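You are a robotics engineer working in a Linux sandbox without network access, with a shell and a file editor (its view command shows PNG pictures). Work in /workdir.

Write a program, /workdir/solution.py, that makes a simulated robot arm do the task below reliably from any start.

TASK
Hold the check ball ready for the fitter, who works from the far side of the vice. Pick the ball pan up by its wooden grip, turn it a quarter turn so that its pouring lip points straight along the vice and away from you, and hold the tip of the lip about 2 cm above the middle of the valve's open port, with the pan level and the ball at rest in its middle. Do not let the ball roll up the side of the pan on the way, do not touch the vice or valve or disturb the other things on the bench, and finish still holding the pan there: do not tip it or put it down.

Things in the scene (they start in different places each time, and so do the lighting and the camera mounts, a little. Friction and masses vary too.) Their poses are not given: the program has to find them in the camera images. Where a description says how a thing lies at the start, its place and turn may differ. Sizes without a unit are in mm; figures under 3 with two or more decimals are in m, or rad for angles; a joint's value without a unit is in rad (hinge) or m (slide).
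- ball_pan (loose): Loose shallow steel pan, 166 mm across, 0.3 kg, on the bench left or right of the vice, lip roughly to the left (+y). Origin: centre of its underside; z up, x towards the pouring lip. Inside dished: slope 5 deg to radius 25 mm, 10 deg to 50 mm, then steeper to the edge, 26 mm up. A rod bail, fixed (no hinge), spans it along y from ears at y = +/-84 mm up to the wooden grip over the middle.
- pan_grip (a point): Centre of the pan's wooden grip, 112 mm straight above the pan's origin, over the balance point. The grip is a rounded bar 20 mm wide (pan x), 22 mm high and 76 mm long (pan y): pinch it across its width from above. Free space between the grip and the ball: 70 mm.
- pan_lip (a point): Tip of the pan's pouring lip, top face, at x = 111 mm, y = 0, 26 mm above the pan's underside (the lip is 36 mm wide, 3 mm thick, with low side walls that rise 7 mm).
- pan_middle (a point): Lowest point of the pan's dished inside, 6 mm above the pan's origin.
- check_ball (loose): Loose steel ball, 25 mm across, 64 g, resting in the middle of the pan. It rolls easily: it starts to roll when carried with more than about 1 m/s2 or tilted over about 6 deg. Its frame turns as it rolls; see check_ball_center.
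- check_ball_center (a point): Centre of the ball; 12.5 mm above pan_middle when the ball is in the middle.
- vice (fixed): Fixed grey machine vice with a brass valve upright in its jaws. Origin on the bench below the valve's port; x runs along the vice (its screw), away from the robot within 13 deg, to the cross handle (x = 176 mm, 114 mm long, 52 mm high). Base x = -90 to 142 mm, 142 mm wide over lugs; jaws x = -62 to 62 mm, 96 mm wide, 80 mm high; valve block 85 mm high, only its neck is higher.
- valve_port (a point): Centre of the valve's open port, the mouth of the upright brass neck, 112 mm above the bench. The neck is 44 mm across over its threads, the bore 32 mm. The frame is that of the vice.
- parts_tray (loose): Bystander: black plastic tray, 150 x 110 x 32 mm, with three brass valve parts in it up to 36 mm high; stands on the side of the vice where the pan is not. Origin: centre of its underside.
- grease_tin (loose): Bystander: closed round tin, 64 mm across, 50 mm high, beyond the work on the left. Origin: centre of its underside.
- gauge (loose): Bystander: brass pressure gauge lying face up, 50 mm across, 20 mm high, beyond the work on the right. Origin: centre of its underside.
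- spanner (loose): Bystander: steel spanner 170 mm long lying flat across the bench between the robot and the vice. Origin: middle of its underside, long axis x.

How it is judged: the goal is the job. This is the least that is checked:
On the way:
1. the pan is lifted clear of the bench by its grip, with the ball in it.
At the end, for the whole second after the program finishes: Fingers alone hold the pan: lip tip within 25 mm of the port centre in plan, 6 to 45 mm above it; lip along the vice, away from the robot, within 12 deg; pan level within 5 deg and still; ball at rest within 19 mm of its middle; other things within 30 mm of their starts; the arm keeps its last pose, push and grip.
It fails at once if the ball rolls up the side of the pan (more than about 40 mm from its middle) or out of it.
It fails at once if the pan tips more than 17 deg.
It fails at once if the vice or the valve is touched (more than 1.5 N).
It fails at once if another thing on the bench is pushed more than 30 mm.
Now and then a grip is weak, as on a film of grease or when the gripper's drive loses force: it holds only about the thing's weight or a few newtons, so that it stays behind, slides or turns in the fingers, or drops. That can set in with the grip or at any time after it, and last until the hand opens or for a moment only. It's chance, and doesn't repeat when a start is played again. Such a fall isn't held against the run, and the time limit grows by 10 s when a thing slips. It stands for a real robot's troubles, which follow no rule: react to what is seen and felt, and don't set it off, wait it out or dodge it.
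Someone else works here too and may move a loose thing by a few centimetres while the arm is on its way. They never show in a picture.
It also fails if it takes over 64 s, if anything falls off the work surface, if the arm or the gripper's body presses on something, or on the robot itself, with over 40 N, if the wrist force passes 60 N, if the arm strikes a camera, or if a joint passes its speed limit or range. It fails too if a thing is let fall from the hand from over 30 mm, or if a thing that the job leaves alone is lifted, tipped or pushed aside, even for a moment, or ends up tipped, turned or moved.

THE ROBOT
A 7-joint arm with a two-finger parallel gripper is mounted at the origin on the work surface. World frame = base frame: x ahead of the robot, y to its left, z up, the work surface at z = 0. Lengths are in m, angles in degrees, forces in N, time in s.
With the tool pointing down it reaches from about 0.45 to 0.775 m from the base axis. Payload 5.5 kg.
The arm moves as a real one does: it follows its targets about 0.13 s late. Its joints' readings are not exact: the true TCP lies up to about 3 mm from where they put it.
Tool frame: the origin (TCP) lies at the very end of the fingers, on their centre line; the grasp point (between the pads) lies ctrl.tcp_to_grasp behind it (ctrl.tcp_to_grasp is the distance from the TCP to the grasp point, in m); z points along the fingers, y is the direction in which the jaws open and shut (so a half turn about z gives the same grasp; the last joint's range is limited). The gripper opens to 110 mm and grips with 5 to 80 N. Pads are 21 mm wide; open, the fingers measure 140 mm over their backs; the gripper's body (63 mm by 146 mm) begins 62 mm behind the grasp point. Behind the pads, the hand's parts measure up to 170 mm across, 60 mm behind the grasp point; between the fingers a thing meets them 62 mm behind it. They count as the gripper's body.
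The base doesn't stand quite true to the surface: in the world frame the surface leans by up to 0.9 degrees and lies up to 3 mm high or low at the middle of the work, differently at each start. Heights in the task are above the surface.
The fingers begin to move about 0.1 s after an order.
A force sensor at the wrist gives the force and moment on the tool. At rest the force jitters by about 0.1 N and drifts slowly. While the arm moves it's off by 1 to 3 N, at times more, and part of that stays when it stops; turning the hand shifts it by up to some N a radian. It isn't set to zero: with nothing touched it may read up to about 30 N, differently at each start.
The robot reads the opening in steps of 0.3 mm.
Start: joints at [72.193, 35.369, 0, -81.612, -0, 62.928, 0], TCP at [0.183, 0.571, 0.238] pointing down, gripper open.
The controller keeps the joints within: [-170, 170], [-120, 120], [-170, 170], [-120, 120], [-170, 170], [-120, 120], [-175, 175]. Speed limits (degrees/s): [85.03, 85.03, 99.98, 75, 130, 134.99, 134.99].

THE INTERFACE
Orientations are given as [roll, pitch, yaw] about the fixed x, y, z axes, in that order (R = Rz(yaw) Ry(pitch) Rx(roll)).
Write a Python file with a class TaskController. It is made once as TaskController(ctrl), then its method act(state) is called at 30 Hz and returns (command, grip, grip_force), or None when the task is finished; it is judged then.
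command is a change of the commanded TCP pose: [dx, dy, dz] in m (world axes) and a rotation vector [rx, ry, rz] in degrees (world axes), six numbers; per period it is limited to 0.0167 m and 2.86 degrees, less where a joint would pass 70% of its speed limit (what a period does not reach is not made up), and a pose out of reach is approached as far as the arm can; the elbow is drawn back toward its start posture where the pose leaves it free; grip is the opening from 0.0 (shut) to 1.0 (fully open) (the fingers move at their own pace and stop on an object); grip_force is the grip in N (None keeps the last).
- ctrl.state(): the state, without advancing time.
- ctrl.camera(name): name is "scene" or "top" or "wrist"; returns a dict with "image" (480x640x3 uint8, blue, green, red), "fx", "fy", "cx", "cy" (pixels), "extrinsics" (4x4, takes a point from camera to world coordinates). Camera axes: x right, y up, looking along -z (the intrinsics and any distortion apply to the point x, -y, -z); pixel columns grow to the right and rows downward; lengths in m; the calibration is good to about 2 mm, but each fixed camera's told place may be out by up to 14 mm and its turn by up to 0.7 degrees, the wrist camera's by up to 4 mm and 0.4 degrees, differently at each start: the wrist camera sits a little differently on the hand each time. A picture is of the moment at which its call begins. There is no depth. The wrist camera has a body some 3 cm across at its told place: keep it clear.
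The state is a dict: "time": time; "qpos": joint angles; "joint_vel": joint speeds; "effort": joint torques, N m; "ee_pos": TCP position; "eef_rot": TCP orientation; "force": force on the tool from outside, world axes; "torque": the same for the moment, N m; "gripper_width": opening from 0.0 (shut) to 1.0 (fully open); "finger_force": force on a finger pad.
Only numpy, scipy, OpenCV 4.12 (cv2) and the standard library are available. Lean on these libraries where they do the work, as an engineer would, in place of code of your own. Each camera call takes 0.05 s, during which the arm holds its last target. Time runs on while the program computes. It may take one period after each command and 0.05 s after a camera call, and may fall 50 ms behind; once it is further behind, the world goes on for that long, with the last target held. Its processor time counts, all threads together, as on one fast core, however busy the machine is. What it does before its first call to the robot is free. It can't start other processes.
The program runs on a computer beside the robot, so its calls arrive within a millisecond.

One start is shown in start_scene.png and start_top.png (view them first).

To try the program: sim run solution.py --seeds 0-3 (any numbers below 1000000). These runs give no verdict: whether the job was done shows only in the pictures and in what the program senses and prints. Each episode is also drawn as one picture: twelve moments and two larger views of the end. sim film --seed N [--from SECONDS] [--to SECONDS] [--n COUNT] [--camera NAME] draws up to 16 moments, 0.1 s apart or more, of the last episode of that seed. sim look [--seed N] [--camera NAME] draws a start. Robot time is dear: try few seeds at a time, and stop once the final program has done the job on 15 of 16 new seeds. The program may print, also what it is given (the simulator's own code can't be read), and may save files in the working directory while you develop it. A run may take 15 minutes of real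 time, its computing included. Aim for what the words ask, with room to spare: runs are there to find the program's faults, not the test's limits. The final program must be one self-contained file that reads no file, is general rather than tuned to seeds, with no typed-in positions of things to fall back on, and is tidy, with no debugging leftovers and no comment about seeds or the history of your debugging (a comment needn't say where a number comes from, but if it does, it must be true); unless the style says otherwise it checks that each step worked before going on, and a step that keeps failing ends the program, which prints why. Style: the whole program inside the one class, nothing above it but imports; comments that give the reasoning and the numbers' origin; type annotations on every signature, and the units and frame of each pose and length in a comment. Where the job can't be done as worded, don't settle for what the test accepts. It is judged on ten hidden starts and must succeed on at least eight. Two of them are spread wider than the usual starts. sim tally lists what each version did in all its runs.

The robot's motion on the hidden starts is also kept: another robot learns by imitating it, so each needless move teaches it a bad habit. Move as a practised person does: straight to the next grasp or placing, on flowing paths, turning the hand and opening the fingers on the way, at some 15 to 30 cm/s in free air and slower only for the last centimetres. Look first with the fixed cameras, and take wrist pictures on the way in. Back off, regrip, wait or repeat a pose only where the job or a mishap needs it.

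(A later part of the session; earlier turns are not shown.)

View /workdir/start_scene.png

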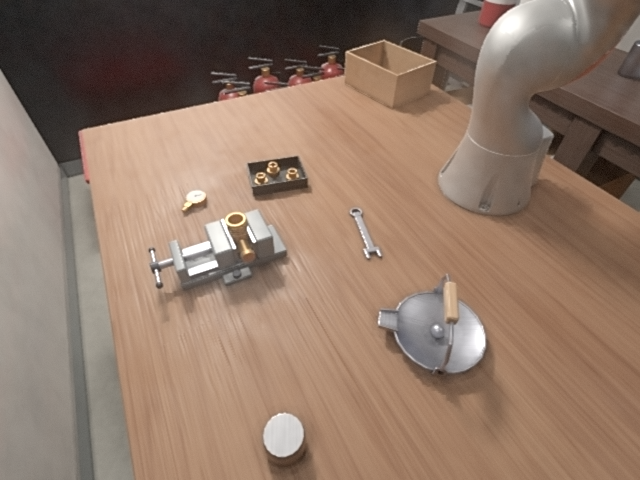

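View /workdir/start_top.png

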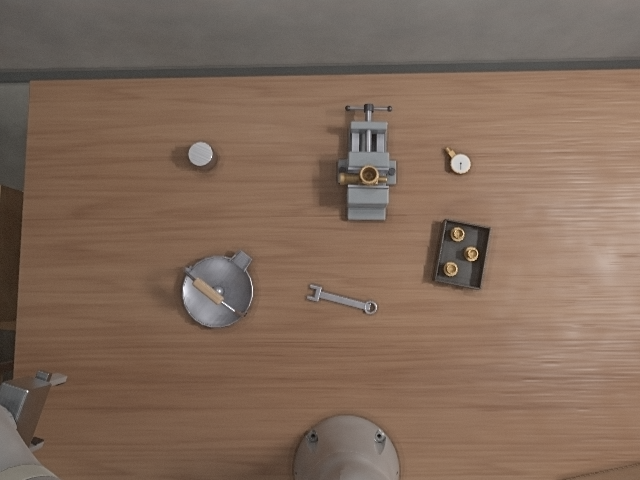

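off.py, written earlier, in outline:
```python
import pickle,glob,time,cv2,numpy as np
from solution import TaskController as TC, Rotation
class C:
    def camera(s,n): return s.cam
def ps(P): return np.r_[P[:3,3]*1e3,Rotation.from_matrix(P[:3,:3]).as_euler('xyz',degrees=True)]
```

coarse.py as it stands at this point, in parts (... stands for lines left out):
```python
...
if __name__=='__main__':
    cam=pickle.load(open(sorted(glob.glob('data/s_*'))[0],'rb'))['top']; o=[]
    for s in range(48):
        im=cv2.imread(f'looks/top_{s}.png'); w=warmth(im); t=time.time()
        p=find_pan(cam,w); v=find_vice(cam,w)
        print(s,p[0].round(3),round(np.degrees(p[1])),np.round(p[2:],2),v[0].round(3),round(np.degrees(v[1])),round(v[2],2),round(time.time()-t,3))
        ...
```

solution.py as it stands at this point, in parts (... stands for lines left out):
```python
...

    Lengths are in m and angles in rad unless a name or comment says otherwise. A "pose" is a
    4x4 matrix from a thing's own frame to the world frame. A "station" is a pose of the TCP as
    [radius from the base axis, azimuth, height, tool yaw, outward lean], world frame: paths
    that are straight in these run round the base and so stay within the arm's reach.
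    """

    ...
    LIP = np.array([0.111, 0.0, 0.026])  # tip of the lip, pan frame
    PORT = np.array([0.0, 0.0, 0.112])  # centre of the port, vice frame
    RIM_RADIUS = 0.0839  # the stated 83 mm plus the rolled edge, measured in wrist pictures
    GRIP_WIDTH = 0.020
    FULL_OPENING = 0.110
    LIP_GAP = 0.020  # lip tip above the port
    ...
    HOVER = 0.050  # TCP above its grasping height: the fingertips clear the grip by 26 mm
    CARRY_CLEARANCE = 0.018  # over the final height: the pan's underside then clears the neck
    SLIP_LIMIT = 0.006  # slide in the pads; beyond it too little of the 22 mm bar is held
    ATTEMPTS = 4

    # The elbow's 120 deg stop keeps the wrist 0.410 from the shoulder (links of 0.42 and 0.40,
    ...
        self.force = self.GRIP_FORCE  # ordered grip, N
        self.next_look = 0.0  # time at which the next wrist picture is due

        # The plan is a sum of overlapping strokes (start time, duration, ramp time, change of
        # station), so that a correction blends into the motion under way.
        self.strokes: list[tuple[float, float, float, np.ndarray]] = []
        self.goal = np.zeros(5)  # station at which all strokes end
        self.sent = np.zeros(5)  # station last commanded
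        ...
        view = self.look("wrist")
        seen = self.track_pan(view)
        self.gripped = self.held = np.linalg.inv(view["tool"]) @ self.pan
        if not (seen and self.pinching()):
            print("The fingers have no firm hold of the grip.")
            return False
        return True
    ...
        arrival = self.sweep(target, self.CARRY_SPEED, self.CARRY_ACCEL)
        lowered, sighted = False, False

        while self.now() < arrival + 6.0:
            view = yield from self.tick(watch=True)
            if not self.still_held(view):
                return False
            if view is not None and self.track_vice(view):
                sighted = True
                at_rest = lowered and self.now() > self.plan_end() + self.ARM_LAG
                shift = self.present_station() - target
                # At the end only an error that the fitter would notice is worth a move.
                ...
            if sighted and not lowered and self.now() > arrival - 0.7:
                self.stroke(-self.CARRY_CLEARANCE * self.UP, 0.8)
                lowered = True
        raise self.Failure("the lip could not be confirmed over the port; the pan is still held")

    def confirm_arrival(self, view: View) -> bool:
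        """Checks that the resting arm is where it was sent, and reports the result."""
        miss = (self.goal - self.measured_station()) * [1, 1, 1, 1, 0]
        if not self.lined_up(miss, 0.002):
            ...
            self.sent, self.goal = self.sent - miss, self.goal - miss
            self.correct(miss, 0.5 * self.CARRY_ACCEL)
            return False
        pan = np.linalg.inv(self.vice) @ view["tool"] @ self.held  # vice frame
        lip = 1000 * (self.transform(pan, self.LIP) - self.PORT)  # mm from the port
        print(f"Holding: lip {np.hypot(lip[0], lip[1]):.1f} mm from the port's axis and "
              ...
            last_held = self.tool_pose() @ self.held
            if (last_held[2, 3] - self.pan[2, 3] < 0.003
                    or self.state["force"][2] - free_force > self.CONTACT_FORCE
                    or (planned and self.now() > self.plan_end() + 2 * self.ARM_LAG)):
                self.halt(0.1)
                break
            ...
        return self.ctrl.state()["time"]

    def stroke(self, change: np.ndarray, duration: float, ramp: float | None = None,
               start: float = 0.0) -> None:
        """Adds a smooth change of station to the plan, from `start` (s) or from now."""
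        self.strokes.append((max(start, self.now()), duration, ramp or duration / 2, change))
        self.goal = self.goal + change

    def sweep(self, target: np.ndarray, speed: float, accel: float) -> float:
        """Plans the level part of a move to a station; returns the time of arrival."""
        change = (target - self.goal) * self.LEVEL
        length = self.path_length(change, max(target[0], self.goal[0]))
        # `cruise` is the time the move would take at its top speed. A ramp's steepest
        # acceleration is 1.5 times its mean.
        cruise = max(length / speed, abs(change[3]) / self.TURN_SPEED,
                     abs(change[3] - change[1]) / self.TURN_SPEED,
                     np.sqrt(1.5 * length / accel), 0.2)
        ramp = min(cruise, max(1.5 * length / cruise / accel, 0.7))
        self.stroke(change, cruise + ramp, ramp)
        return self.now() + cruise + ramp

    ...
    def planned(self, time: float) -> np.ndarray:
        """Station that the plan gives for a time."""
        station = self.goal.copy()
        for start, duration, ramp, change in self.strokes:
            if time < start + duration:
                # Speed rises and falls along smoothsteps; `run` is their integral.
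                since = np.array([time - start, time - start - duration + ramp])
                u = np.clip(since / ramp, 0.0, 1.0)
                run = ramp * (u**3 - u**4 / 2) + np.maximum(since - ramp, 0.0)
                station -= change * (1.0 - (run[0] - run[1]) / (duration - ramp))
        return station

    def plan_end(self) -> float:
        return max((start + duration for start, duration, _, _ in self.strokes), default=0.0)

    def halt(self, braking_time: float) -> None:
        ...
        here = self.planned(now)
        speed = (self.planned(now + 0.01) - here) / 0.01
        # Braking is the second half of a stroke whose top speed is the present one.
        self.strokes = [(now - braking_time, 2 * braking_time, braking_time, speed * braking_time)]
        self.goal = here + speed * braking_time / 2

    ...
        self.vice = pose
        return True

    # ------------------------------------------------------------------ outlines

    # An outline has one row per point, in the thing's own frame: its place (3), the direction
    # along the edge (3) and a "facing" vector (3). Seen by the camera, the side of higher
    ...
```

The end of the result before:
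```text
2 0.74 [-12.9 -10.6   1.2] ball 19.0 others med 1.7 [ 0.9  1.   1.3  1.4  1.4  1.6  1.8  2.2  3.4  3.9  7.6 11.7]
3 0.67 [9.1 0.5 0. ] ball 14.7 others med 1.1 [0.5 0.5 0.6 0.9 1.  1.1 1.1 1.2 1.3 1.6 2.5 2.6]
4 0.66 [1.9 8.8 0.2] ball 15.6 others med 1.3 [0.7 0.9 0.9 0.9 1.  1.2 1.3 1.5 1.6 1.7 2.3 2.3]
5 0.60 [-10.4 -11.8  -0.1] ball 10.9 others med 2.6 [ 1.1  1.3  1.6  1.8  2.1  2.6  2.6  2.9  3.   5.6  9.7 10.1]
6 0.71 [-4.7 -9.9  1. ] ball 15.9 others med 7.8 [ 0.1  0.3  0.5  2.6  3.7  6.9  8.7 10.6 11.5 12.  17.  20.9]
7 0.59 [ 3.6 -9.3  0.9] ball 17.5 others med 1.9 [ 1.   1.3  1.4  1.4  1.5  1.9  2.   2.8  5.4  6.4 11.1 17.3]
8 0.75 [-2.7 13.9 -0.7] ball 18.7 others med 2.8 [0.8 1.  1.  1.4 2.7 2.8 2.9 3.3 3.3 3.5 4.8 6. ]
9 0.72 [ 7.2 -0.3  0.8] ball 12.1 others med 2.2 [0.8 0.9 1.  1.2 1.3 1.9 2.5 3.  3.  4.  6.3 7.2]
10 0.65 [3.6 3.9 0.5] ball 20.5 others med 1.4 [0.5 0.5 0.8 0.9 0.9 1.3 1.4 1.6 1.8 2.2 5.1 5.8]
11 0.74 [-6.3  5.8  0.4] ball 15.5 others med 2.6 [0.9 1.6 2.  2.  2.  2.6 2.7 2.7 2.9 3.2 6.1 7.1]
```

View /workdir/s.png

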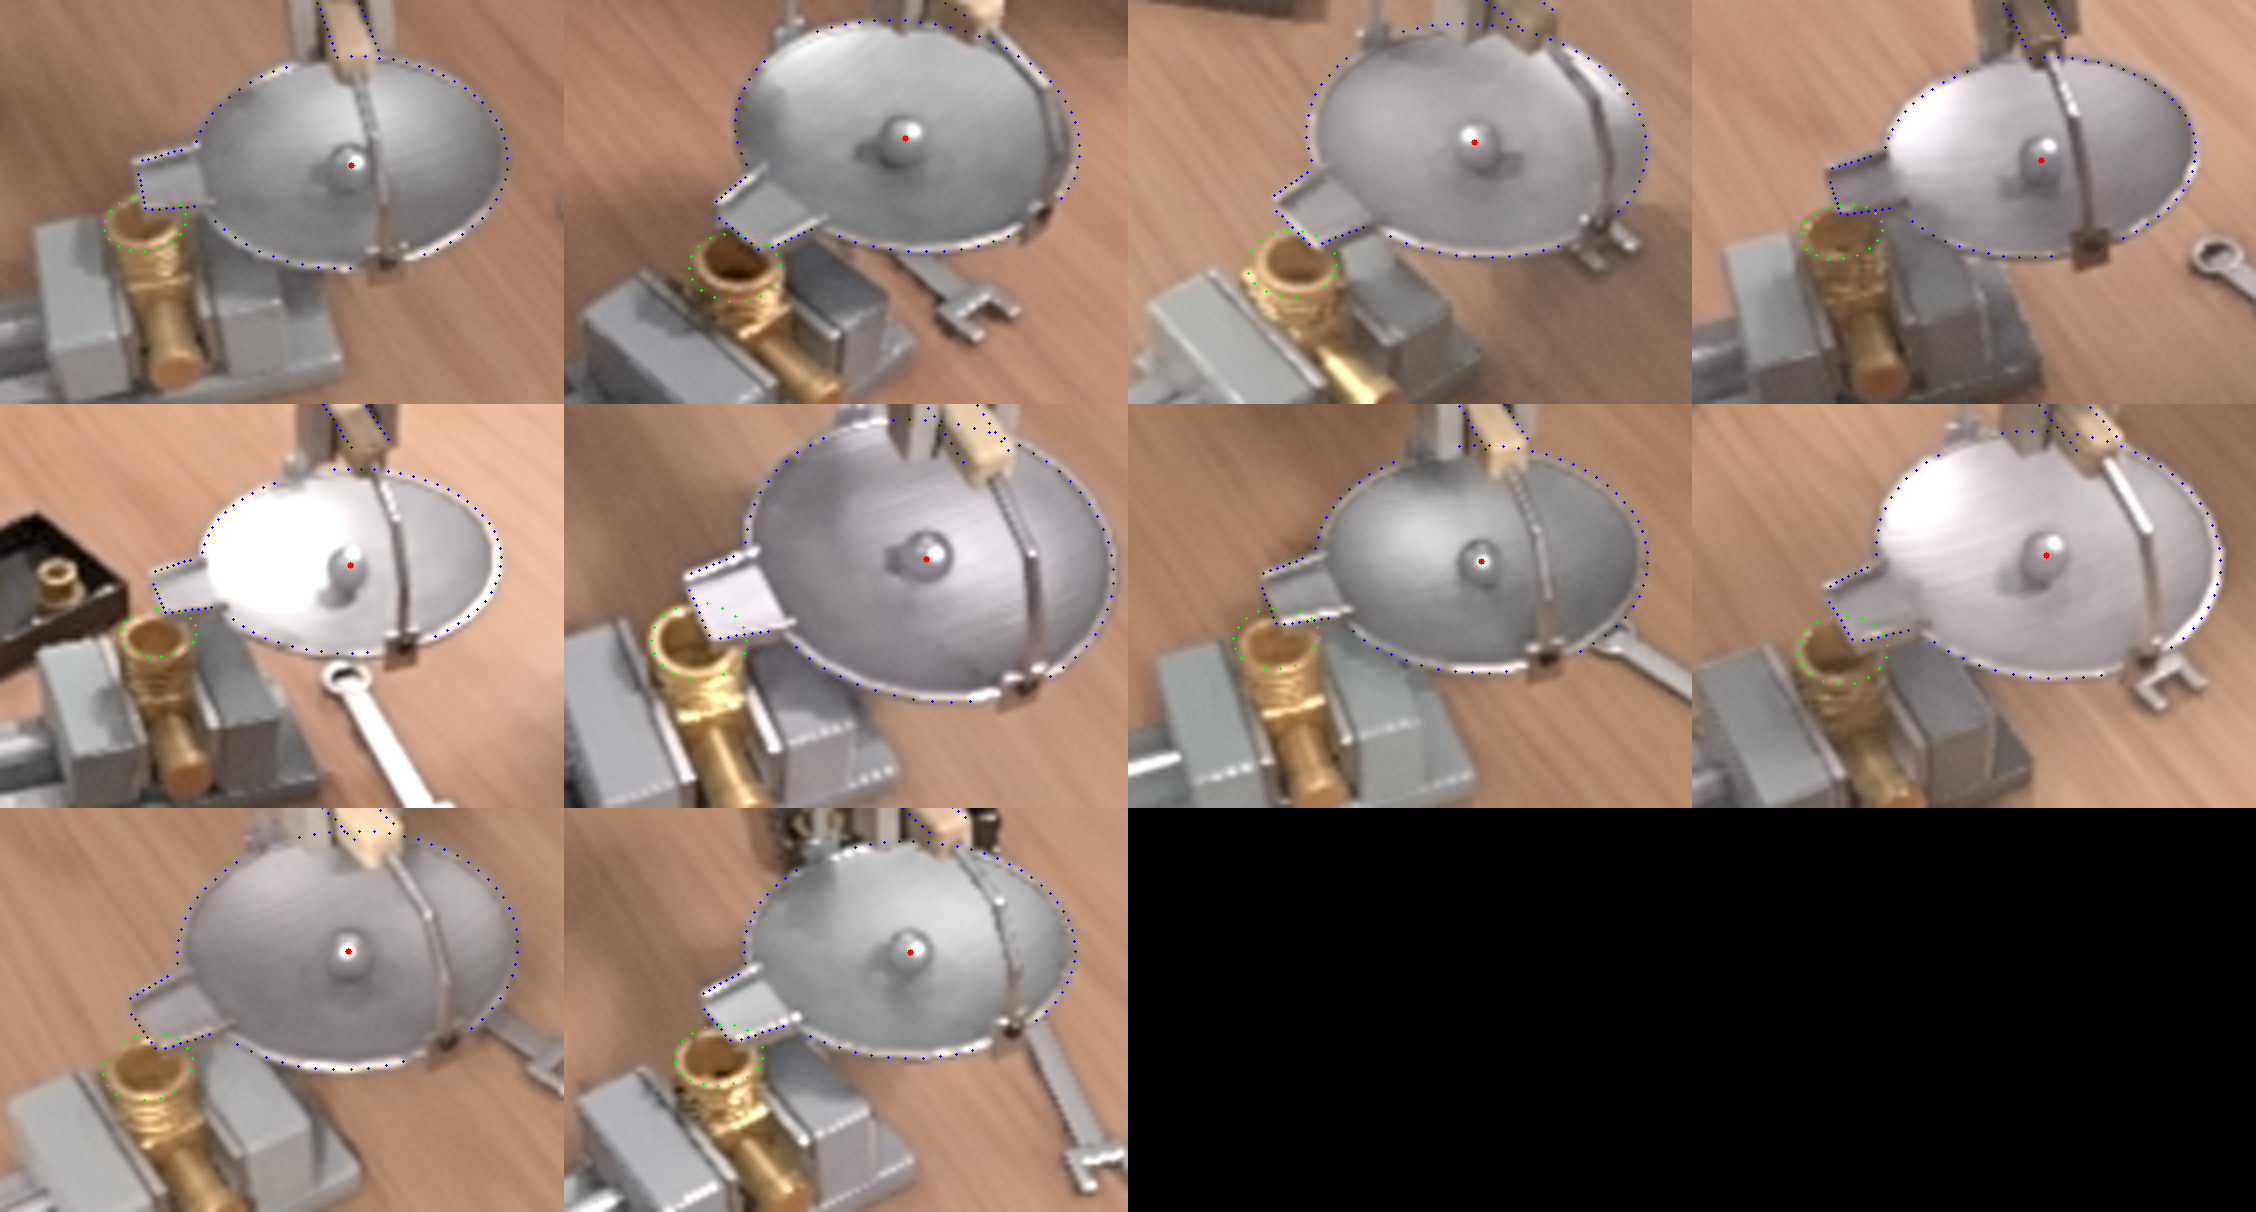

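```bash
cd /workdir; cp solution.py sol_dbg.py; python3 - <<'E'
import re
s=open('solution.py').read()
def rep(a,b,n=1):
    global s
    assert s.count(a)==n,(s.count(a),a); s=s.replace(a,b)
s=re.sub(r' *self\.debug2? = .*\n','',s)
rep("ATTEMPTS = 4","ATTEMPTS = 5")
rep("self.now() > self.plan_end() + self.ARM_LAG","self.now() > self.plan_end() + 2 * self.ARM_LAG")
rep("arrival + 6.0","arrival + 5.0")
rep('''        raise self.Failure("the lip could not be confirmed over the port; the pan is still held")''',
'''        raise self.Failure("lip over the port and ball in the middle could not both be confirmed")''')
rep('''Checks that the resting arm is where it was sent, and reports the result.''','''Checks the resting arm and the ball, and reports the result.''')
rep('''        pan = np.linalg.inv(self.vice) @ view''','''        if not self.ball_in_middle(view["tool"] @ self.held):
            print("The ball is not seen in the middle of the pan.")
            return False
        pan = np.linalg.inv(self.vice) @ view''')
rep('''    # ------------------------------------------------------------------ outlines
''','''    def ball_in_middle(self, pan: np.ndarray) -> bool:
        """Whether the scene camera shows the ball in its seat (the grip hides it from the wrist)."""
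        view = self.look("scene")
        # Finding the pan in this picture first takes out the camera's own error.
        pan = self.scan(view, pan, self.pan_outline, np.arange(-0.039, 0.04, 0.003), [0.0], 0.004)
        pan, _ = self.fit(view, pan, self.pan_outline, [0.01, 0.01, 0.001, 0.001, 0.001, 0.01], (4, 2.5))
        grey = cv2.cvtColor(view["image"], cv2.COLOR_BGR2GRAY).astype(np.float32)
        detail = np.abs(cv2.GaussianBlur(grey, (0, 0), 1) - cv2.GaussianBlur(grey, (0, 0), 3))
        span = np.linspace(-0.008, 0.008, 7)
        seat = self.transform(pan, self.grid(span, span, [self.BALL_HEIGHT])[:, :, 0])
        # The ball's shading measures 11 to 20 grey levels, the bare dish mostly 1 to 3.
        return bool(self.sample(detail, self.project(view, seat)).mean() > 6.0)

    # ------------------------------------------------------------------ outlines
''')
rep("    GRIP_WIDTH =","    BALL_HEIGHT = 0.0185  # centre of the seated ball above the pan's origin\n    GRIP_WIDTH =")
rep('''        if not (seen and self.pinching()):
            print("The fingers have no firm hold of the grip.")''','''        centre = self.transform(self.held, self.GRIP) + [0.0, 0.0, self.ctrl.tcp_to_grasp]  # from the pads
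        if not (seen and self.pinching() and np.linalg.norm(centre) < self.FINGER_ROOM):
            print("The fingers have no firm hold of the middle of the grip.")''')
# straighter sweeps
rep('''ramp time, change of
        # station), so that a correction blends into the motion under way.
        self.strokes: list[tuple[float, float, float, np.ndarray]] = []''','''ramp time, change of
        # station, shortcut), so that a correction blends into the motion under way.
        self.strokes: list[tuple[float, float, float, np.ndarray, float]] = []''')
rep('''               start: float = 0.0) -> None:
        """Adds a smooth change of station to the plan, from `start` (s) or from now."""
        self.strokes.append((max(start, self.now()), duration, ramp or duration / 2, change))''','''               start: float = 0.0, shortcut: float = 0.0) -> None:
        """Adds a smooth change of station to the plan, from `start` (s) or from now.

        `shortcut` is how far inside the arc round the base it passes at halfway.
        """
        self.strokes.append((max(start, self.now()), duration, ramp or duration / 2, change, shortcut))''')
rep('''        length = self.path_length(change, max(target[0], self.goal[0]))
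''','''        # Along the straight chord, as far as that stays outside the arm's inner reach.
        halfway = self.goal[0] + change[0] / 2
        shortcut = max(0.0, halfway - max(halfway * np.cos(change[1] / 2), self.INNER_REACH))
        length = self.path_length(change, max(target[0], self.goal[0]) - shortcut / 2)
''')
rep("self.stroke(change, cruise + ramp, ramp)","self.stroke(change, cruise + ramp, ramp, shortcut=shortcut)")
rep("for start, duration, ramp, change in","for start, duration, ramp, change, shortcut in")
rep('''                station -= change * (1.0 - (run[0] - run[1]) / (duration - ramp))
''','''                done = (run[0] - run[1]) / (duration - ramp)
                station -= change * (1.0 - done)
                station[0] -= shortcut * 4 * done * (1.0 - done)
''')
rep("for start, duration, _, _ in","for start, duration, *_ in")
rep("braking_time, speed * braking_time)]","braking_time, speed * braking_time, 0.0)]")
rep("    LIP_GAP =","    INNER_REACH = 0.45  # from the base axis\n    LIP_GAP =")
rep('''world frame: paths
    that are straight in these run round the base and so stay within the arm's reach.''','''world frame; in these
    terms it is easy to keep a path within the arm's ring-shaped reach.''')
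open('solution.py','w').write(s)
E
cat solution.py; python3 - <<'E'
from off import *
import coarse
d=pickle.load(open(sorted(glob.glob('data/s_*'))[0],'rb')); c=C(); T=TC(c); R=[]
f=T.fit
def fit(*a):
    r=f(*a); T.sup=r[1]; return r
T.fit=fit
for s in range(200):
    c.cam=dict(d['top'],image=cv2.imread(f'looks/top_{s}.png')); t=time.time(); v=T.look('top'); p=T.survey_pan(v); T.survey_vice(v); t=time.time()-t
    q=coarse.find_pan(c.cam,v['warmth']); R.append([s,T.sup*100,np.linalg.norm(p[:2,3]-q[0][:2])*1e3,abs(np.degrees(T.wrap(T.yaw_of(p)-q[1]))),t*1e3])
R=np.array(R); print(R.min(0),R.max(0),np.median(R,0))
E
```

```text
from collections.abc import Generator, Sequence
from typing import Any

import cv2
import numpy as np
from scipy.optimize import approx_fprime, leastsq
from scipy.spatial.transform import Rotation


class TaskController:
    """Picks the ball pan up by its grip and holds its lip over the valve's port.

    The top camera finds pan and vice to within about 3 cm. Wrist pictures taken on the way
    refine both by fitting their known outlines, and watch the pan in the fingers.

    Lengths are in m and angles in rad unless a name or comment says otherwise. A "pose" is a
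    4x4 matrix from a thing's own frame to the world frame. A "station" is a pose of the TCP as
    [radius from the base axis, azimuth, height, tool yaw, outward lean], world frame; in these
    terms it is easy to keep a path within the arm's ring-shaped reach.
    """

    # One period's output: (pose change, opening 0..1, grip force in N).
    Command = tuple[list[float], float, float]
    # A picture: the camera's dict, with the entries that look() adds.
    View = dict[str, Any]

    # Sizes from the task text.
    GRIP = np.array([0.0, 0.0, 0.112])  # centre of the grip, pan frame
    LIP = np.array([0.111, 0.0, 0.026])  # tip of the lip, pan frame
    PORT = np.array([0.0, 0.0, 0.112])  # centre of the port, vice frame
    RIM_RADIUS = 0.0839  # the stated 83 mm plus the rolled edge, measured in wrist pictures
    BALL_HEIGHT = 0.0185  # centre of the seated ball above the pan's origin
    GRIP_WIDTH = 0.020
    FULL_OPENING = 0.110
    INNER_REACH = 0.45  # from the base axis
    LIP_GAP = 0.020  # lip tip above the port

    # Timing from the task text, s.
    PERIOD = 1 / 30
    CAMERA_HOLD = 0.05
    ARM_LAG = 0.13
    LOOK_EVERY = 0.35  # s; often enough to catch a slide, seldom enough for a smooth path

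    FREE_SPEED = 0.29  # m/s, empty hand
    FREE_ACCEL = 0.55  # m/s2, empty hand
    CARRY_SPEED = 0.22  # m/s
    CARRY_ACCEL = 0.38  # m/s2; the ball leaves its 5 deg seat at g tan 5 deg = 0.86
    TURN_SPEED = np.radians(63.0)  # rad/s, of the controller's 86 deg/s
    # Largest change of a station in a period, so that the controller never cuts a command
    # short (it allows 2.86 deg, and 70 % of each joint's speed limit).
    STEP_LIMIT = np.array([0.007, np.radians(1.7), 0.012, np.radians(2.7), np.radians(0.5)])

    UP = np.array([0.0, 0.0, 1.0, 0.0, 0.0])  # the vertical part of a station
    LEVEL = 1.0 - UP  # and the rest of it

    APPROACH_OPENING = 0.064  # 22 mm of room on each side of the grip
    GRIP_FORCE = 40.0  # N; about ten times the pan's weight, so it cannot swing in the pads
    FULL_FORCE = 80.0  # N; the gripper's most, used once the pan begins to slip
    CONTACT_FORCE = 10.0  # N; above the pan's weight plus the wrist sensor's error in motion
    FINGER_ROOM = 0.012  # misalignment up to which the open fingers may stay beside the grip
    LIFT_TIME = 1.3  # s for the 12 cm lift, which then peaks at 0.19 m/s
    HOVER = 0.050  # TCP above its grasping height: the fingertips clear the grip by 26 mm
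    CARRY_CLEARANCE = 0.018  # over the final height: the pan's underside then clears the neck
    SLIP_LIMIT = 0.006  # slide in the pads; beyond it too little of the 22 mm bar is held
    ATTEMPTS = 5

    # The elbow's 120 deg stop keeps the wrist 0.410 from the shoulder (links of 0.42 and 0.40,
    # which reproduce the start pose of the task text); 3 mm are kept in hand.
    SHOULDER_HEIGHT = 0.360
    WRIST_TO_TCP = 0.283
    MIN_SPAN = 0.413
    MAX_LEAN = np.radians(2.5)  # half the slope of the ball's seat

    class Failure(Exception):
        """A step cannot be made to work; the message says why."""

    def __init__(self, ctrl: Any) -> None:
        cv2.setNumThreads(1)  # the time of all threads counts, so more would only add overhead
        self.ctrl = ctrl
        self.state: dict[str, Any] = {}
        self.script = self.run()
        self.opening = self.FULL_OPENING  # ordered gap between the pads
        self.force = self.GRIP_FORCE  # ordered grip, N
        self.next_look = 0.0  # time at which the next wrist picture is due

        # The plan is a sum of overlapping strokes (start time, duration, ramp time, change of
        # station, shortcut), so that a correction blends into the motion under way.
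        self.strokes: list[tuple[float, float, float, np.ndarray, float]] = []
        self.goal = np.zeros(5)  # station at which all strokes end
        self.sent = np.zeros(5)  # station last commanded

        self.told_mount = np.eye(4)  # wrist camera in the tool frame, as told
        self.mount = np.eye(4)  # the same, corrected from the look of the fingers
        self.pan = np.eye(4)  # pose of the pan when last seen
        self.pan_seen_at = -np.inf  # when the wrist camera last saw it standing, s
        self.vice = np.eye(4)  # pose of the vice
        self.held = np.eye(4)  # pan in the tool frame while it is gripped
        self.gripped = np.eye(4)  # the same at the moment of gripping
        self.creep = 0.0  # how far the pan moved in the hand between the last two pictures

        self.pan_outline = self.make_pan_outline()
        self.vice_outline = self.make_vice_outline()
        self.pad_outline = self.make_pad_outline()

    def act(self, state: dict[str, Any]) -> Command | None:
        self.state = state
        try:
            return next(self.script, None)
        except self.Failure as reason:
            print(f"Stopped: {reason}")
            return None

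    # ------------------------------------------------------------------ the job

    def run(self) -> Generator[Command, None, None]:
        """The whole job; a grip that fails is opened and taken again."""
        self.goal = self.measured_station()
        self.sent = self.goal.copy()
        self.calibrate_wrist_camera()
        top = self.look("top")
        self.vice = self.survey_vice(top)
        self.pan = self.survey_pan(top)

        for _ in range(self.ATTEMPTS):
            if not (yield from self.reach_for_grip()):
                continue
            pick_up = self.goal.copy()
            if (yield from self.close_fingers()) and (yield from self.carry_to_port()):
                return
            yield from self.set_back(pick_up)
            yield from self.let_go()
        raise self.Failure(f"no lasting hold on the pan in {self.ATTEMPTS} attempts")

    def reach_for_grip(self) -> Generator[Command, None, bool]:
        """Brings the open fingers round the grip in one sweep, following the pan by eye.

        False if the pan is moved or touched at the last moment.
        """
        self.opening, self.force = self.APPROACH_OPENING, self.GRIP_FORCE
        target = self.grasp_station(self.choose_grasp_yaw())
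        if not self.lined_up((target - self.goal) * self.LEVEL, self.FINGER_ROOM):
            yield from self.rise_to(target[2] + self.HOVER)
        arrival = self.sweep(target, self.FREE_SPEED, self.FREE_ACCEL)
        # The hand sinks to the hover height as the sweep ends.
        spare = self.goal[2] - target[2] - self.HOVER
        if spare > 0.015:
            duration = self.stroke_time(spare, self.FREE_ACCEL) + 0.1
            self.stroke(-spare * self.UP, duration, start=arrival - 0.7 * duration)
        descend_from = self.plan_end() - 0.5
        deadline = self.plan_end() + 4.0
        descending, free_force = False, 0.0

        # The fingers take 0.4 s to reach the grip, so they may start before the hand rests.
        while not (descending and self.now() > self.plan_end() - 0.15):
            if self.now() > deadline:
                raise self.Failure("the wrist camera gets no steady sight of the pan")
            view = yield from self.tick(watch=self.pan_in_sight())
            shift = np.zeros(5)
            if view is not None and self.track_pan(view):
                shift = self.grasp_station(target[3]) - target
            if descending and (not self.lined_up(shift, self.FINGER_ROOM)
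                               or self.state["force"][2] - free_force > self.CONTACT_FORCE):
                print("The pan is not where the fingers were going; starting again from above.")
                self.halt(0.1)
                yield from self.rise_to(target[2] + self.HOVER)
                return False
            if not self.lined_up(shift, 0.002 if descending else 0.001):
                self.correct(shift, self.FREE_ACCEL)
                target = target + shift
            # The fingers pass the top of the grip about 0.45 s into the last stroke, so by
            # then they must be over a place where the pan has just been seen.
            to_go = (self.goal - self.planned(self.now() + 0.45)) * self.LEVEL
            if (not descending and self.now() >= descend_from and self.lined_up(to_go, 0.004)
                    and self.now() - self.pan_seen_at < 1.5 * self.LOOK_EVERY):
                self.stroke(target - self.goal, self.stroke_time(self.goal[2] - target[2], 0.4))
                descending, free_force = True, self.state["force"][2]
        return True

    def close_fingers(self) -> Generator[Command, None, bool]:
        """Pinches the grip and notes how the pan sits in the hand. False if it is not held."""
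        deadline = self.now() + 1.2
        while self.giving_way() and self.now() < deadline:
            # Each finger meets the grip at 6 cm/s, which does not jolt the ball.
            self.opening = max(0.0, self.opening - 0.12 * self.PERIOD)
            yield from self.tick()
        self.opening = 0.0
        view = self.look("wrist")
        seen = self.track_pan(view)
        self.gripped = self.held = np.linalg.inv(view["tool"]) @ self.pan
        centre = self.transform(self.held, self.GRIP) + [0.0, 0.0, self.ctrl.tcp_to_grasp]  # from the pads
        if not (seen and self.pinching() and np.linalg.norm(centre) < self.FINGER_ROOM):
            print("The fingers have no firm hold of the middle of the grip.")
            return False
        return True

    def carry_to_port(self) -> Generator[Command, None, bool]:
        """Lifts, turns and presents the pan in one arc. False if it slips on the way."""
        floor = self.goal[2]
        target = self.present_station()
        self.stroke((target[2] + self.CARRY_CLEARANCE - floor) * self.UP, self.LIFT_TIME)
        self.next_look = self.now() + 0.48  # the hand has risen 1 cm by then

        # The swing starts once the pan is seen to have come up with the hand. It gathers way
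        # so gently that the pan is above the vice's jaws before it has gone 1 cm.
        while True:
            view = yield from self.tick(watch=True)
            if self.giving_way():
                print("The grip gives way as it takes the pan's weight.")
                return False
            if not self.still_held(view):
                return False
            if view is not None and view["tool"][2, 3] - floor > self.SLIP_LIMIT + 0.002:
                break
            if self.now() > self.plan_end() + 1.0:
                raise self.Failure("the arm does not lift the pan")
        arrival = self.sweep(target, self.CARRY_SPEED, self.CARRY_ACCEL)
        lowered, sighted = False, False

        while self.now() < arrival + 5.0:
            view = yield from self.tick(watch=True)
            if not self.still_held(view):
                return False
            if view is not None and self.track_vice(view):
                sighted = True
                at_rest = lowered and self.now() > self.plan_end() + 2 * self.ARM_LAG
                shift = self.present_station() - target
                # At the end only an error that the fitter would notice is worth a move.
                if not self.lined_up(shift, 0.004 if self.now() > arrival - 0.3 else 0.0015):
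                    self.correct(shift, 0.5 * self.CARRY_ACCEL)
                    target = target + shift
                elif at_rest and self.creep < 0.0015 and self.confirm_arrival(view):
                    return True
            if sighted and not lowered and self.now() > arrival - 0.7:
                self.stroke(-self.CARRY_CLEARANCE * self.UP, 0.8)
                lowered = True
        raise self.Failure("lip over the port and ball in the middle could not both be confirmed")

    def confirm_arrival(self, view: View) -> bool:
        """Checks the resting arm and the ball, and reports the result."""
        miss = (self.goal - self.measured_station()) * [1, 1, 1, 1, 0]
        if not self.lined_up(miss, 0.002):
            # The controller has dropped part of a command: make it up.
            self.sent, self.goal = self.sent - miss, self.goal - miss
            self.correct(miss, 0.5 * self.CARRY_ACCEL)
            return False
        if not self.ball_in_middle(view["tool"] @ self.held):
            print("The ball is not seen in the middle of the pan.")
            return False
        pan = np.linalg.inv(self.vice) @ view["tool"] @ self.held  # vice frame
        lip = 1000 * (self.transform(pan, self.LIP) - self.PORT)  # mm from the port
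        print(f"Holding: lip {np.hypot(lip[0], lip[1]):.1f} mm from the port's axis and "
              f"{lip[2]:.1f} mm above it, {np.degrees(self.yaw_of(pan)):.1f} deg off the vice, "
              f"pan {np.degrees(self.tilt_of(pan)):.1f} deg off level.")
        if self.goal[4] > 0.0:
            print("The vice is too near the base for a level pan, so the pan leans a little.")
        return True

    def still_held(self, view: View | None) -> bool:
        """Follows the pan in the fingers by feel, and by eye if there is a picture."""
        if not self.pinching():
            print("The grip has gone slack.")
            return False
        if self.giving_way():
            # Squeeze, and look at once how far it has gone.
            self.force = self.FULL_FORCE
            self.next_look = min(self.next_look, self.now() + 0.1)
        if view is None:
            return True
        if not self.track_held_pan(view):
            print("The pan is no longer where the fingers took it.")
            return False
        slip = self.dish_distance(self.gripped, self.held)
        if slip > 0.5 * self.SLIP_LIMIT:
            self.force = self.FULL_FORCE
        if slip > self.SLIP_LIMIT:
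            print(f"The pan has slipped {1000 * slip:.0f} mm in the fingers.")
            return False
        return True

    def set_back(self, pick_up: np.ndarray) -> Generator[Command, None, None]:
        """Takes a badly held pan back to where it stood, the one place known to be free.

        Ends as soon as the pan is on the bench or has left the fingers. Leaves in self.pan
        where it is then to be expected.
        """
        self.force = self.FULL_FORCE
        # From full carrying speed, 0.6 s of braking stays below the ball's limit.
        moving = not self.lined_up((self.sent - pick_up) * self.LEVEL, 0.005)
        self.halt(0.6 if moving else 0.15)
        braked, planned, touchdown = self.plan_end(), False, 0.0
< truncated lines 291-576 >
...s band across it."""
        # World frame, 3 mm cells at about the height of the jaws.
        cells = self.grid(np.arange(0.27, 1.02, 0.003), np.arange(-0.42, 0.42, 0.003), [0.07])[:, :, 0]
        plan = self.sample(np.clip(view["warmth"], 0.0, 0.2), self.project(view, cells))
        patch = self.grid(np.arange(-40, 66) * 0.003, np.arange(-28, 29) * 0.003, [0.0])[:, :, 0]
        matches = []
        for yaw in np.radians(np.arange(-24, 25, 3)):
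            x, y, _ = np.moveaxis(self.transform(self.flat_pose(0.0, 0.0, -yaw), patch), -1, 0)
            body = (x > -0.095) & (x < 0.14) & (np.abs(y) < 0.048)  # vice frame
            valve = (np.abs(x) < 0.014) | (np.hypot(x, y) < 0.022)
            score = cv2.matchTemplate(plan, (~body | valve).astype(np.float32), cv2.TM_CCOEFF_NORMED)
            i, j = np.unravel_index(score.argmax(), score.shape)
            matches.append((score.max(), *cells[i + 40, j + 28, :2], yaw))
        score, x, y, yaw = max(matches)
        if score < 0.55:
            raise self.Failure("the top camera does not show the vice")
        return self.flat_pose(x, y, yaw)

    def pan_in_sight(self) -> bool:
        """Whether the hand is near enough for the wrist camera to take in the pan."""
        return bool(np.linalg.norm(self.state["ee_pos"][:2] - self.pan[:2, 3]) < 0.13)

    def track_pan(self, view: View) -> bool:
        """Updates the standing pan's pose from a wrist picture; False if it is not made out."""
        # 10 cm covers the top camera's error together with a push by someone else.
        pose = self.scan(view, self.pan, self.pan_outline, np.arange(-0.096, 0.1, 0.006), [0.0], 0.005)
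        pose = self.scan(view, pose, self.pan_outline, [-0.003, 0.0, 0.003], np.radians(np.arange(-45, 46, 3)))
        # The pan stands flat, so its tilt is left at zero.
        pose = self.flat_pose(*pose[:2, 3], self.yaw_of(pose), pose[2, 3])
        pose, support = self.fit(view, pose, self.pan_outline, [0.01, 0.01, 0.006, 0.004, 0.004, 0.1], (9, 4, 2.5))
        if support < 0.65:
            return False
        self.pan, self.pan_seen_at = pose, self.now()
        return True

    def track_held_pan(self, view: View) -> bool:
        """Updates the pan's place in the hand from a wrist picture; False if it is not there."""
        # The pads leave it free only to slide and to swing about its own x axis. That swing is
        # hard to tell from a sideways shift, so it starts from the gripped one each time.
        start = self.gripped.copy()
        centre = self.LIP * [0, 0, 1]
        start[:3, 3] += self.transform(self.held, centre) - self.transform(start, centre)
        pose, support = self.fit(view, view["tool"] @ start, self.pan_outline,
                                 [0.002, 0.006, 0.006, 0.004, 0.004, 0.01], (14, 5, 2.5))
        if support < 0.4:
            return False
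        before, self.held = self.held, np.linalg.inv(view["tool"]) @ pose
        self.creep = self.dish_distance(before, self.held)
        return True

    def track_vice(self, view: View) -> bool:
        """Updates the vice's pose from a wrist picture taken past the held pan."""
        pan = view["tool"] @ self.held
        self.mask(view, pan, self.arc(self.RIM_RADIUS + 0.002, self.LIP[2], np.arange(0, 360, 15))[:, :3])
        self.mask(view, pan, self.grid([0.07, 0.113], [-0.022, 0.022], [0.023, 0.033]))
        # 4 cm covers the top camera's error. One picture tells height and yaw less well than
        # the plan position, so their tight leeway averages them over several.
        pose = self.scan(view, self.vice, self.vice_outline, np.arange(-0.039, 0.04, 0.003), [0.0])
        pose, support = self.fit(view, pose, self.vice_outline, [0.01, 0.01, 0.001, 1e-4, 1e-4, 0.01], (6, 3, 2.5))
        if support < 0.5:
            return False
        self.vice = pose
        return True

    def ball_in_middle(self, pan: np.ndarray) -> bool:
        """Whether the scene camera shows the ball in its seat (the grip hides it from the wrist)."""
        view = self.look("scene")
        # Finding the pan in this picture first takes out the camera's own error.
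        pan = self.scan(view, pan, self.pan_outline, np.arange(-0.039, 0.04, 0.003), [0.0], 0.004)
        pan, _ = self.fit(view, pan, self.pan_outline, [0.01, 0.01, 0.001, 0.001, 0.001, 0.01], (4, 2.5))
        grey = cv2.cvtColor(view["image"], cv2.COLOR_BGR2GRAY).astype(np.float32)
        detail = np.abs(cv2.GaussianBlur(grey, (0, 0), 1) - cv2.GaussianBlur(grey, (0, 0), 3))
        span = np.linspace(-0.008, 0.008, 7)
        seat = self.transform(pan, self.grid(span, span, [self.BALL_HEIGHT])[:, :, 0])
        # The ball's shading measures 11 to 20 grey levels, the bare dish mostly 1 to 3.
        return bool(self.sample(detail, self.project(view, seat)).mean() > 6.0)

    # ------------------------------------------------------------------ outlines

    # An outline has one row per point, in the thing's own frame: its place (3), the direction
    # along the edge (3) and a "facing" vector (3). Seen by the camera, the side of higher
    # "contrast" is on the left of the direction. The point counts only when the camera lies on
    # the facing side of it; from elsewhere it is hidden or has no clean background.

    @staticmethod
    def line(start: Sequence[float], end: Sequence[float], count: int,
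             facing: Sequence[float] = (0.0, 0.0, 1.0)) -> np.ndarray:
        along = np.subtract(end, start) / np.linalg.norm(np.subtract(end, start))
        return np.hstack([np.linspace(start, end, count), np.tile([*along, *facing], (count, 1))])

    @staticmethod
    def arc(radius: float, height: float, degrees: np.ndarray) -> np.ndarray:
        """Points on a level circle about the z axis, directed anticlockwise and facing up."""
        cos, sin = np.cos(np.radians(degrees)), np.sin(np.radians(degrees))
        zero = np.zeros_like(cos)
        return np.column_stack([radius * cos, radius * sin, zero + height,
                                -sin, cos, zero, zero, zero, zero + 1.0])

    def make_pan_outline(self) -> np.ndarray:
        """Rim (less the ears), lip and the long sides of the grip; pan frame."""
        rim = [self.arc(self.RIM_RADIUS, self.LIP[2], np.r_[22:78:5.5, 103:258:5.5, 283:339:5.5])]
        # The taper of the lip's walls was measured in wrist pictures.
        lip = [self.line([0.087, -0.0222, 0.03], [0.108, -0.019, 0.03], 7),
               self.line([0.111, -0.013, 0.026], [0.111, 0.013, 0.026], 7),
               self.line([0.108, 0.019, 0.03], [0.087, 0.0222, 0.03], 7)]
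        grip = [self.line([0.01, 0.03, 0.117], [0.01, -0.03, 0.117], 12),
                self.line([-0.01, -0.03, 0.117], [-0.01, 0.03, 0.117], 12)]
        return np.vstack(rim + lip + grip)

    def make_vice_outline(self) -> np.ndarray:
        """Mouth of the neck, top edges of the jaws and outer edges of the lugs; vice frame."""
        # Sizes are the task text's, less the rounding of the edges seen in wrist pictures.
        # The steel is outside the mouth, and only its far half stands clear of the threads.
        mouth = self.arc(0.0213, self.PORT[2], np.arange(0, 360, 8))
        mouth[:, 3:6] *= -1
        mouth[:, 6:9] = -mouth[:, :3] * [1, 1, 0]
        edges = [mouth, self.line([0.061, -0.042, 0.079], [0.061, 0.042, 0.079], 12, (-1, 0, 0))]
        for near, far in ((0.029, 0.058), (-0.058, -0.031)):
            edges += [self.line([near, -0.047, 0.079], [far, -0.047, 0.079], 10, (0, 1, 0)),
                      self.line([far, 0.047, 0.079], [near, 0.047, 0.079], 10, (0, -1, 0))]
        # The lugs' length and height were measured in wrist pictures. The jaws hide the far one.
        edges += [self.line([0.006, -0.0707, 0.011], [0.048, -0.0707, 0.011], 12, (0, -1, 0.25)),
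                  self.line([0.048, 0.0707, 0.011], [0.006, 0.0707, 0.011], 12, (0, 1, 0.25))]
        return np.vstack(edges)

    def make_pad_outline(self) -> np.ndarray:
        """The edges of the fully open pads that stand against the bench; tool frame."""
        y, back = self.FULL_OPENING / 2, (0, 0, -1)
        return np.vstack([self.line([-0.008, y, 0.0], [0.008, y, 0.0], 10, back),
                          self.line([0.0105, y, -0.002], [0.0105, y, -0.016], 10, back),
                          self.line([0.008, -y, 0.0], [-0.008, -y, 0.0], 10, back),
                          self.line([0.0105, -y, -0.016], [0.0105, -y, -0.002], 10, back)])

    def showing(self, view: View, pose: np.ndarray, outline: np.ndarray) -> np.ndarray:
        """The rows of an outline that face this camera."""
        camera = self.transform(np.linalg.inv(pose), view["extrinsics"][:3, 3])  # thing's frame
        return outline[np.sum(outline[:, 6:9] * (camera - outline[:, :3]), axis=1) > 0.0]

    def scan(self, view: View, pose: np.ndarray, outline: np.ndarray, shifts: Sequence[float],
             turns: Sequence[float], straddle: float = 0.003) -> np.ndarray:
        """Coarse search: the level shift and turn of a pose that best puts steel on one side of
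        its outline and wood or brass on the other, `straddle` from the edge."""
        outline = self.showing(view, pose, outline)
        left = straddle * np.cross([0.0, 0.0, 1.0], outline[:, 3:6])
        pairs = np.stack([outline[:, :3] + left, outline[:, :3] - left])
        turned = [pose @ self.flat_pose(0.0, 0.0, turn) for turn in turns]
        offsets = self.grid(shifts, shifts, [0.0]).reshape(-1, 3)  # world frame
        points = np.stack([self.transform(each, pairs) for each in turned])[:, None] + offsets[:, None, None]
        pixels = self.project(view, points.reshape(-1, len(outline), 3))
        shape = (len(turned), len(offsets), 2, -1)
        warmth = np.clip(self.sample(view["warmth"], pixels), 0.02, 0.16).reshape(shape)
        clear = self.sample(view["clear"], pixels).reshape(shape).min(axis=2)
        score = np.sum((warmth[:, :, 1] - warmth[:, :, 0]) * clear, axis=-1)
        turn, offset = np.unravel_index(score.argmax(), score.shape)
        turned[turn][:3, 3] += offsets[offset]
        return turned[turn]

    def fit(self, view: View, pose: np.ndarray, outline: np.ndarray, leeway: Sequence[float],
            reaches: Sequence[float]) -> tuple[np.ndarray, float]:
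        """Fine search: pulls an outline onto the picture's edges.

        `leeway` is how far the pose may be off (x, y, z and the turns about them, thing's
        frame); `reaches` says how many pixels each round searches. Returns the pose and the
        share of the outline in view (taken as half of it at least) that lies on an edge.
        """
        outline = self.showing(view, pose, outline)

        def moved(change: np.ndarray) -> np.ndarray:
            delta = np.eye(4)
            delta[:3, 3] = change[:3] * leeway[:3]
            delta[:3, :3] = cv2.Rodrigues(change[3:] * leeway[3:])[0]
            return pose @ delta

        def pixels(change: np.ndarray, ahead: float = 0.0) -> np.ndarray:
            return self.project(view, self.transform(moved(change), outline[:, :3] + ahead * outline[:, 3:6]))

        def gaps(change: np.ndarray) -> np.ndarray:
            return np.sum((pixels(change) - edge) * right, axis=1)[found]

        def misfit(step: np.ndarray) -> np.ndarray:
            # Linearised, to fit in a camera call's time. The arctangent caps the pull of a
            # wrong edge; the leeway keeps its full pull.
            capped = 0.4 * reach * np.arctan((gap + slope @ step) / (0.4 * reach))
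            return np.concatenate([capped, change + step])

        change = np.zeros(6)
        for reach in reaches:
            here = pixels(change)
            along = pixels(change, 0.001) - here
            right = along[:, ::-1] * [-1, 1] / np.linalg.norm(along, axis=1, keepdims=True)
            offsets = np.arange(-reach - 1, reach + 1.1, 0.25)
            across = here[:, None] + offsets[:, None] * right[:, None]
            profile, clear = self.sample(view["contrast"], across), self.sample(view["clear"], across)
            drop = (profile[:, :-8] - profile[:, 8:]) * clear[:, :-8] * clear[:, 8:]  # over 2 px
            best = drop.argmax(axis=1)
            # Noise and wood grain drop by less than 8 grey levels.
            found = (drop.max(axis=1) > 8.0) & (best > 0) & (best < drop.shape[1] - 1)
            edge = here + offsets[best + 4, None] * right
            if np.sum(found) < 6:
                return pose, 0.0
            gap, slope = gaps(change), approx_fprime(change, gaps, 0.01)
            change = change + leastsq(misfit, np.zeros(6), ftol=1e-4, full_output=True)[0]
        in_view = max(np.sum(clear[:, len(offsets) // 2] > 0.5), len(outline) / 2)
        return moved(change), float(np.sum(np.abs(gaps(change)) < 1.5) / in_view)

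    # ------------------------------------------------------------------ geometry

    def mask(self, view: View, pose: np.ndarray, corners: np.ndarray) -> None:
        """Marks a convex body (corners in the frame of `pose`) as blocking the view."""
        hull = cv2.convexHull(self.project(view, self.transform(pose, corners.reshape(-1, 3))).astype(np.int32))
        cv2.fillConvexPoly(view["clear"], hull, 0.0)
        cv2.polylines(view["clear"], [hull], True, 0.0, 3)

    @staticmethod
    def project(view: View, points: np.ndarray) -> np.ndarray:
        """Pixel (column, row) of world points."""
        # The camera looks along -z with y up, hence the signs.
        lens = np.array([[view["fx"], 0, -view["cx"]], [0, -view["fy"], -view["cy"]], [0, 0, -1]])
        matrix = lens @ np.linalg.inv(view["extrinsics"])[:3]
        return cv2.perspectiveTransform(points.reshape(1, -1, 3), matrix).reshape(*points.shape[:-1], 2)

    @staticmethod
    def sample(image: np.ndarray, pixels: np.ndarray) -> np.ndarray:
        """Image values at a table of pixels; 0 outside the picture."""
        return cv2.remap(image, pixels.astype(np.float32), None, cv2.INTER_LINEAR)

    @staticmethod
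    def grid(xs: Sequence[float], ys: Sequence[float], zs: Sequence[float]) -> np.ndarray:
        return np.stack(np.meshgrid(xs, ys, zs, indexing="ij"), axis=-1)

    @staticmethod
    def transform(pose: np.ndarray, points: np.ndarray) -> np.ndarray:
        return points @ pose[:3, :3].T + pose[:3, 3]

    @staticmethod
    def flat_pose(x: float, y: float, yaw: float, z: float = 0.0) -> np.ndarray:
        cos, sin = np.cos(yaw), np.sin(yaw)
        return np.array([[cos, -sin, 0, x], [sin, cos, 0, y], [0, 0, 1, z], [0, 0, 0, 1]])

    @staticmethod
    def yaw_of(pose: np.ndarray) -> float:
        return float(np.arctan2(pose[1, 0], pose[0, 0]))

    @staticmethod
    def tilt_of(pose: np.ndarray) -> float:
        return float(np.arccos(min(pose[2, 2], 1.0)))

    @staticmethod
    def wrap(angle: float) -> float:
        return (angle + np.pi) % (2 * np.pi) - np.pi
[ 0.  69.8  0.1  0.  55.2] [199.  100.    5.2   2.4 105.5] [99.5 89.6  1.6  0.5 84.3]
```

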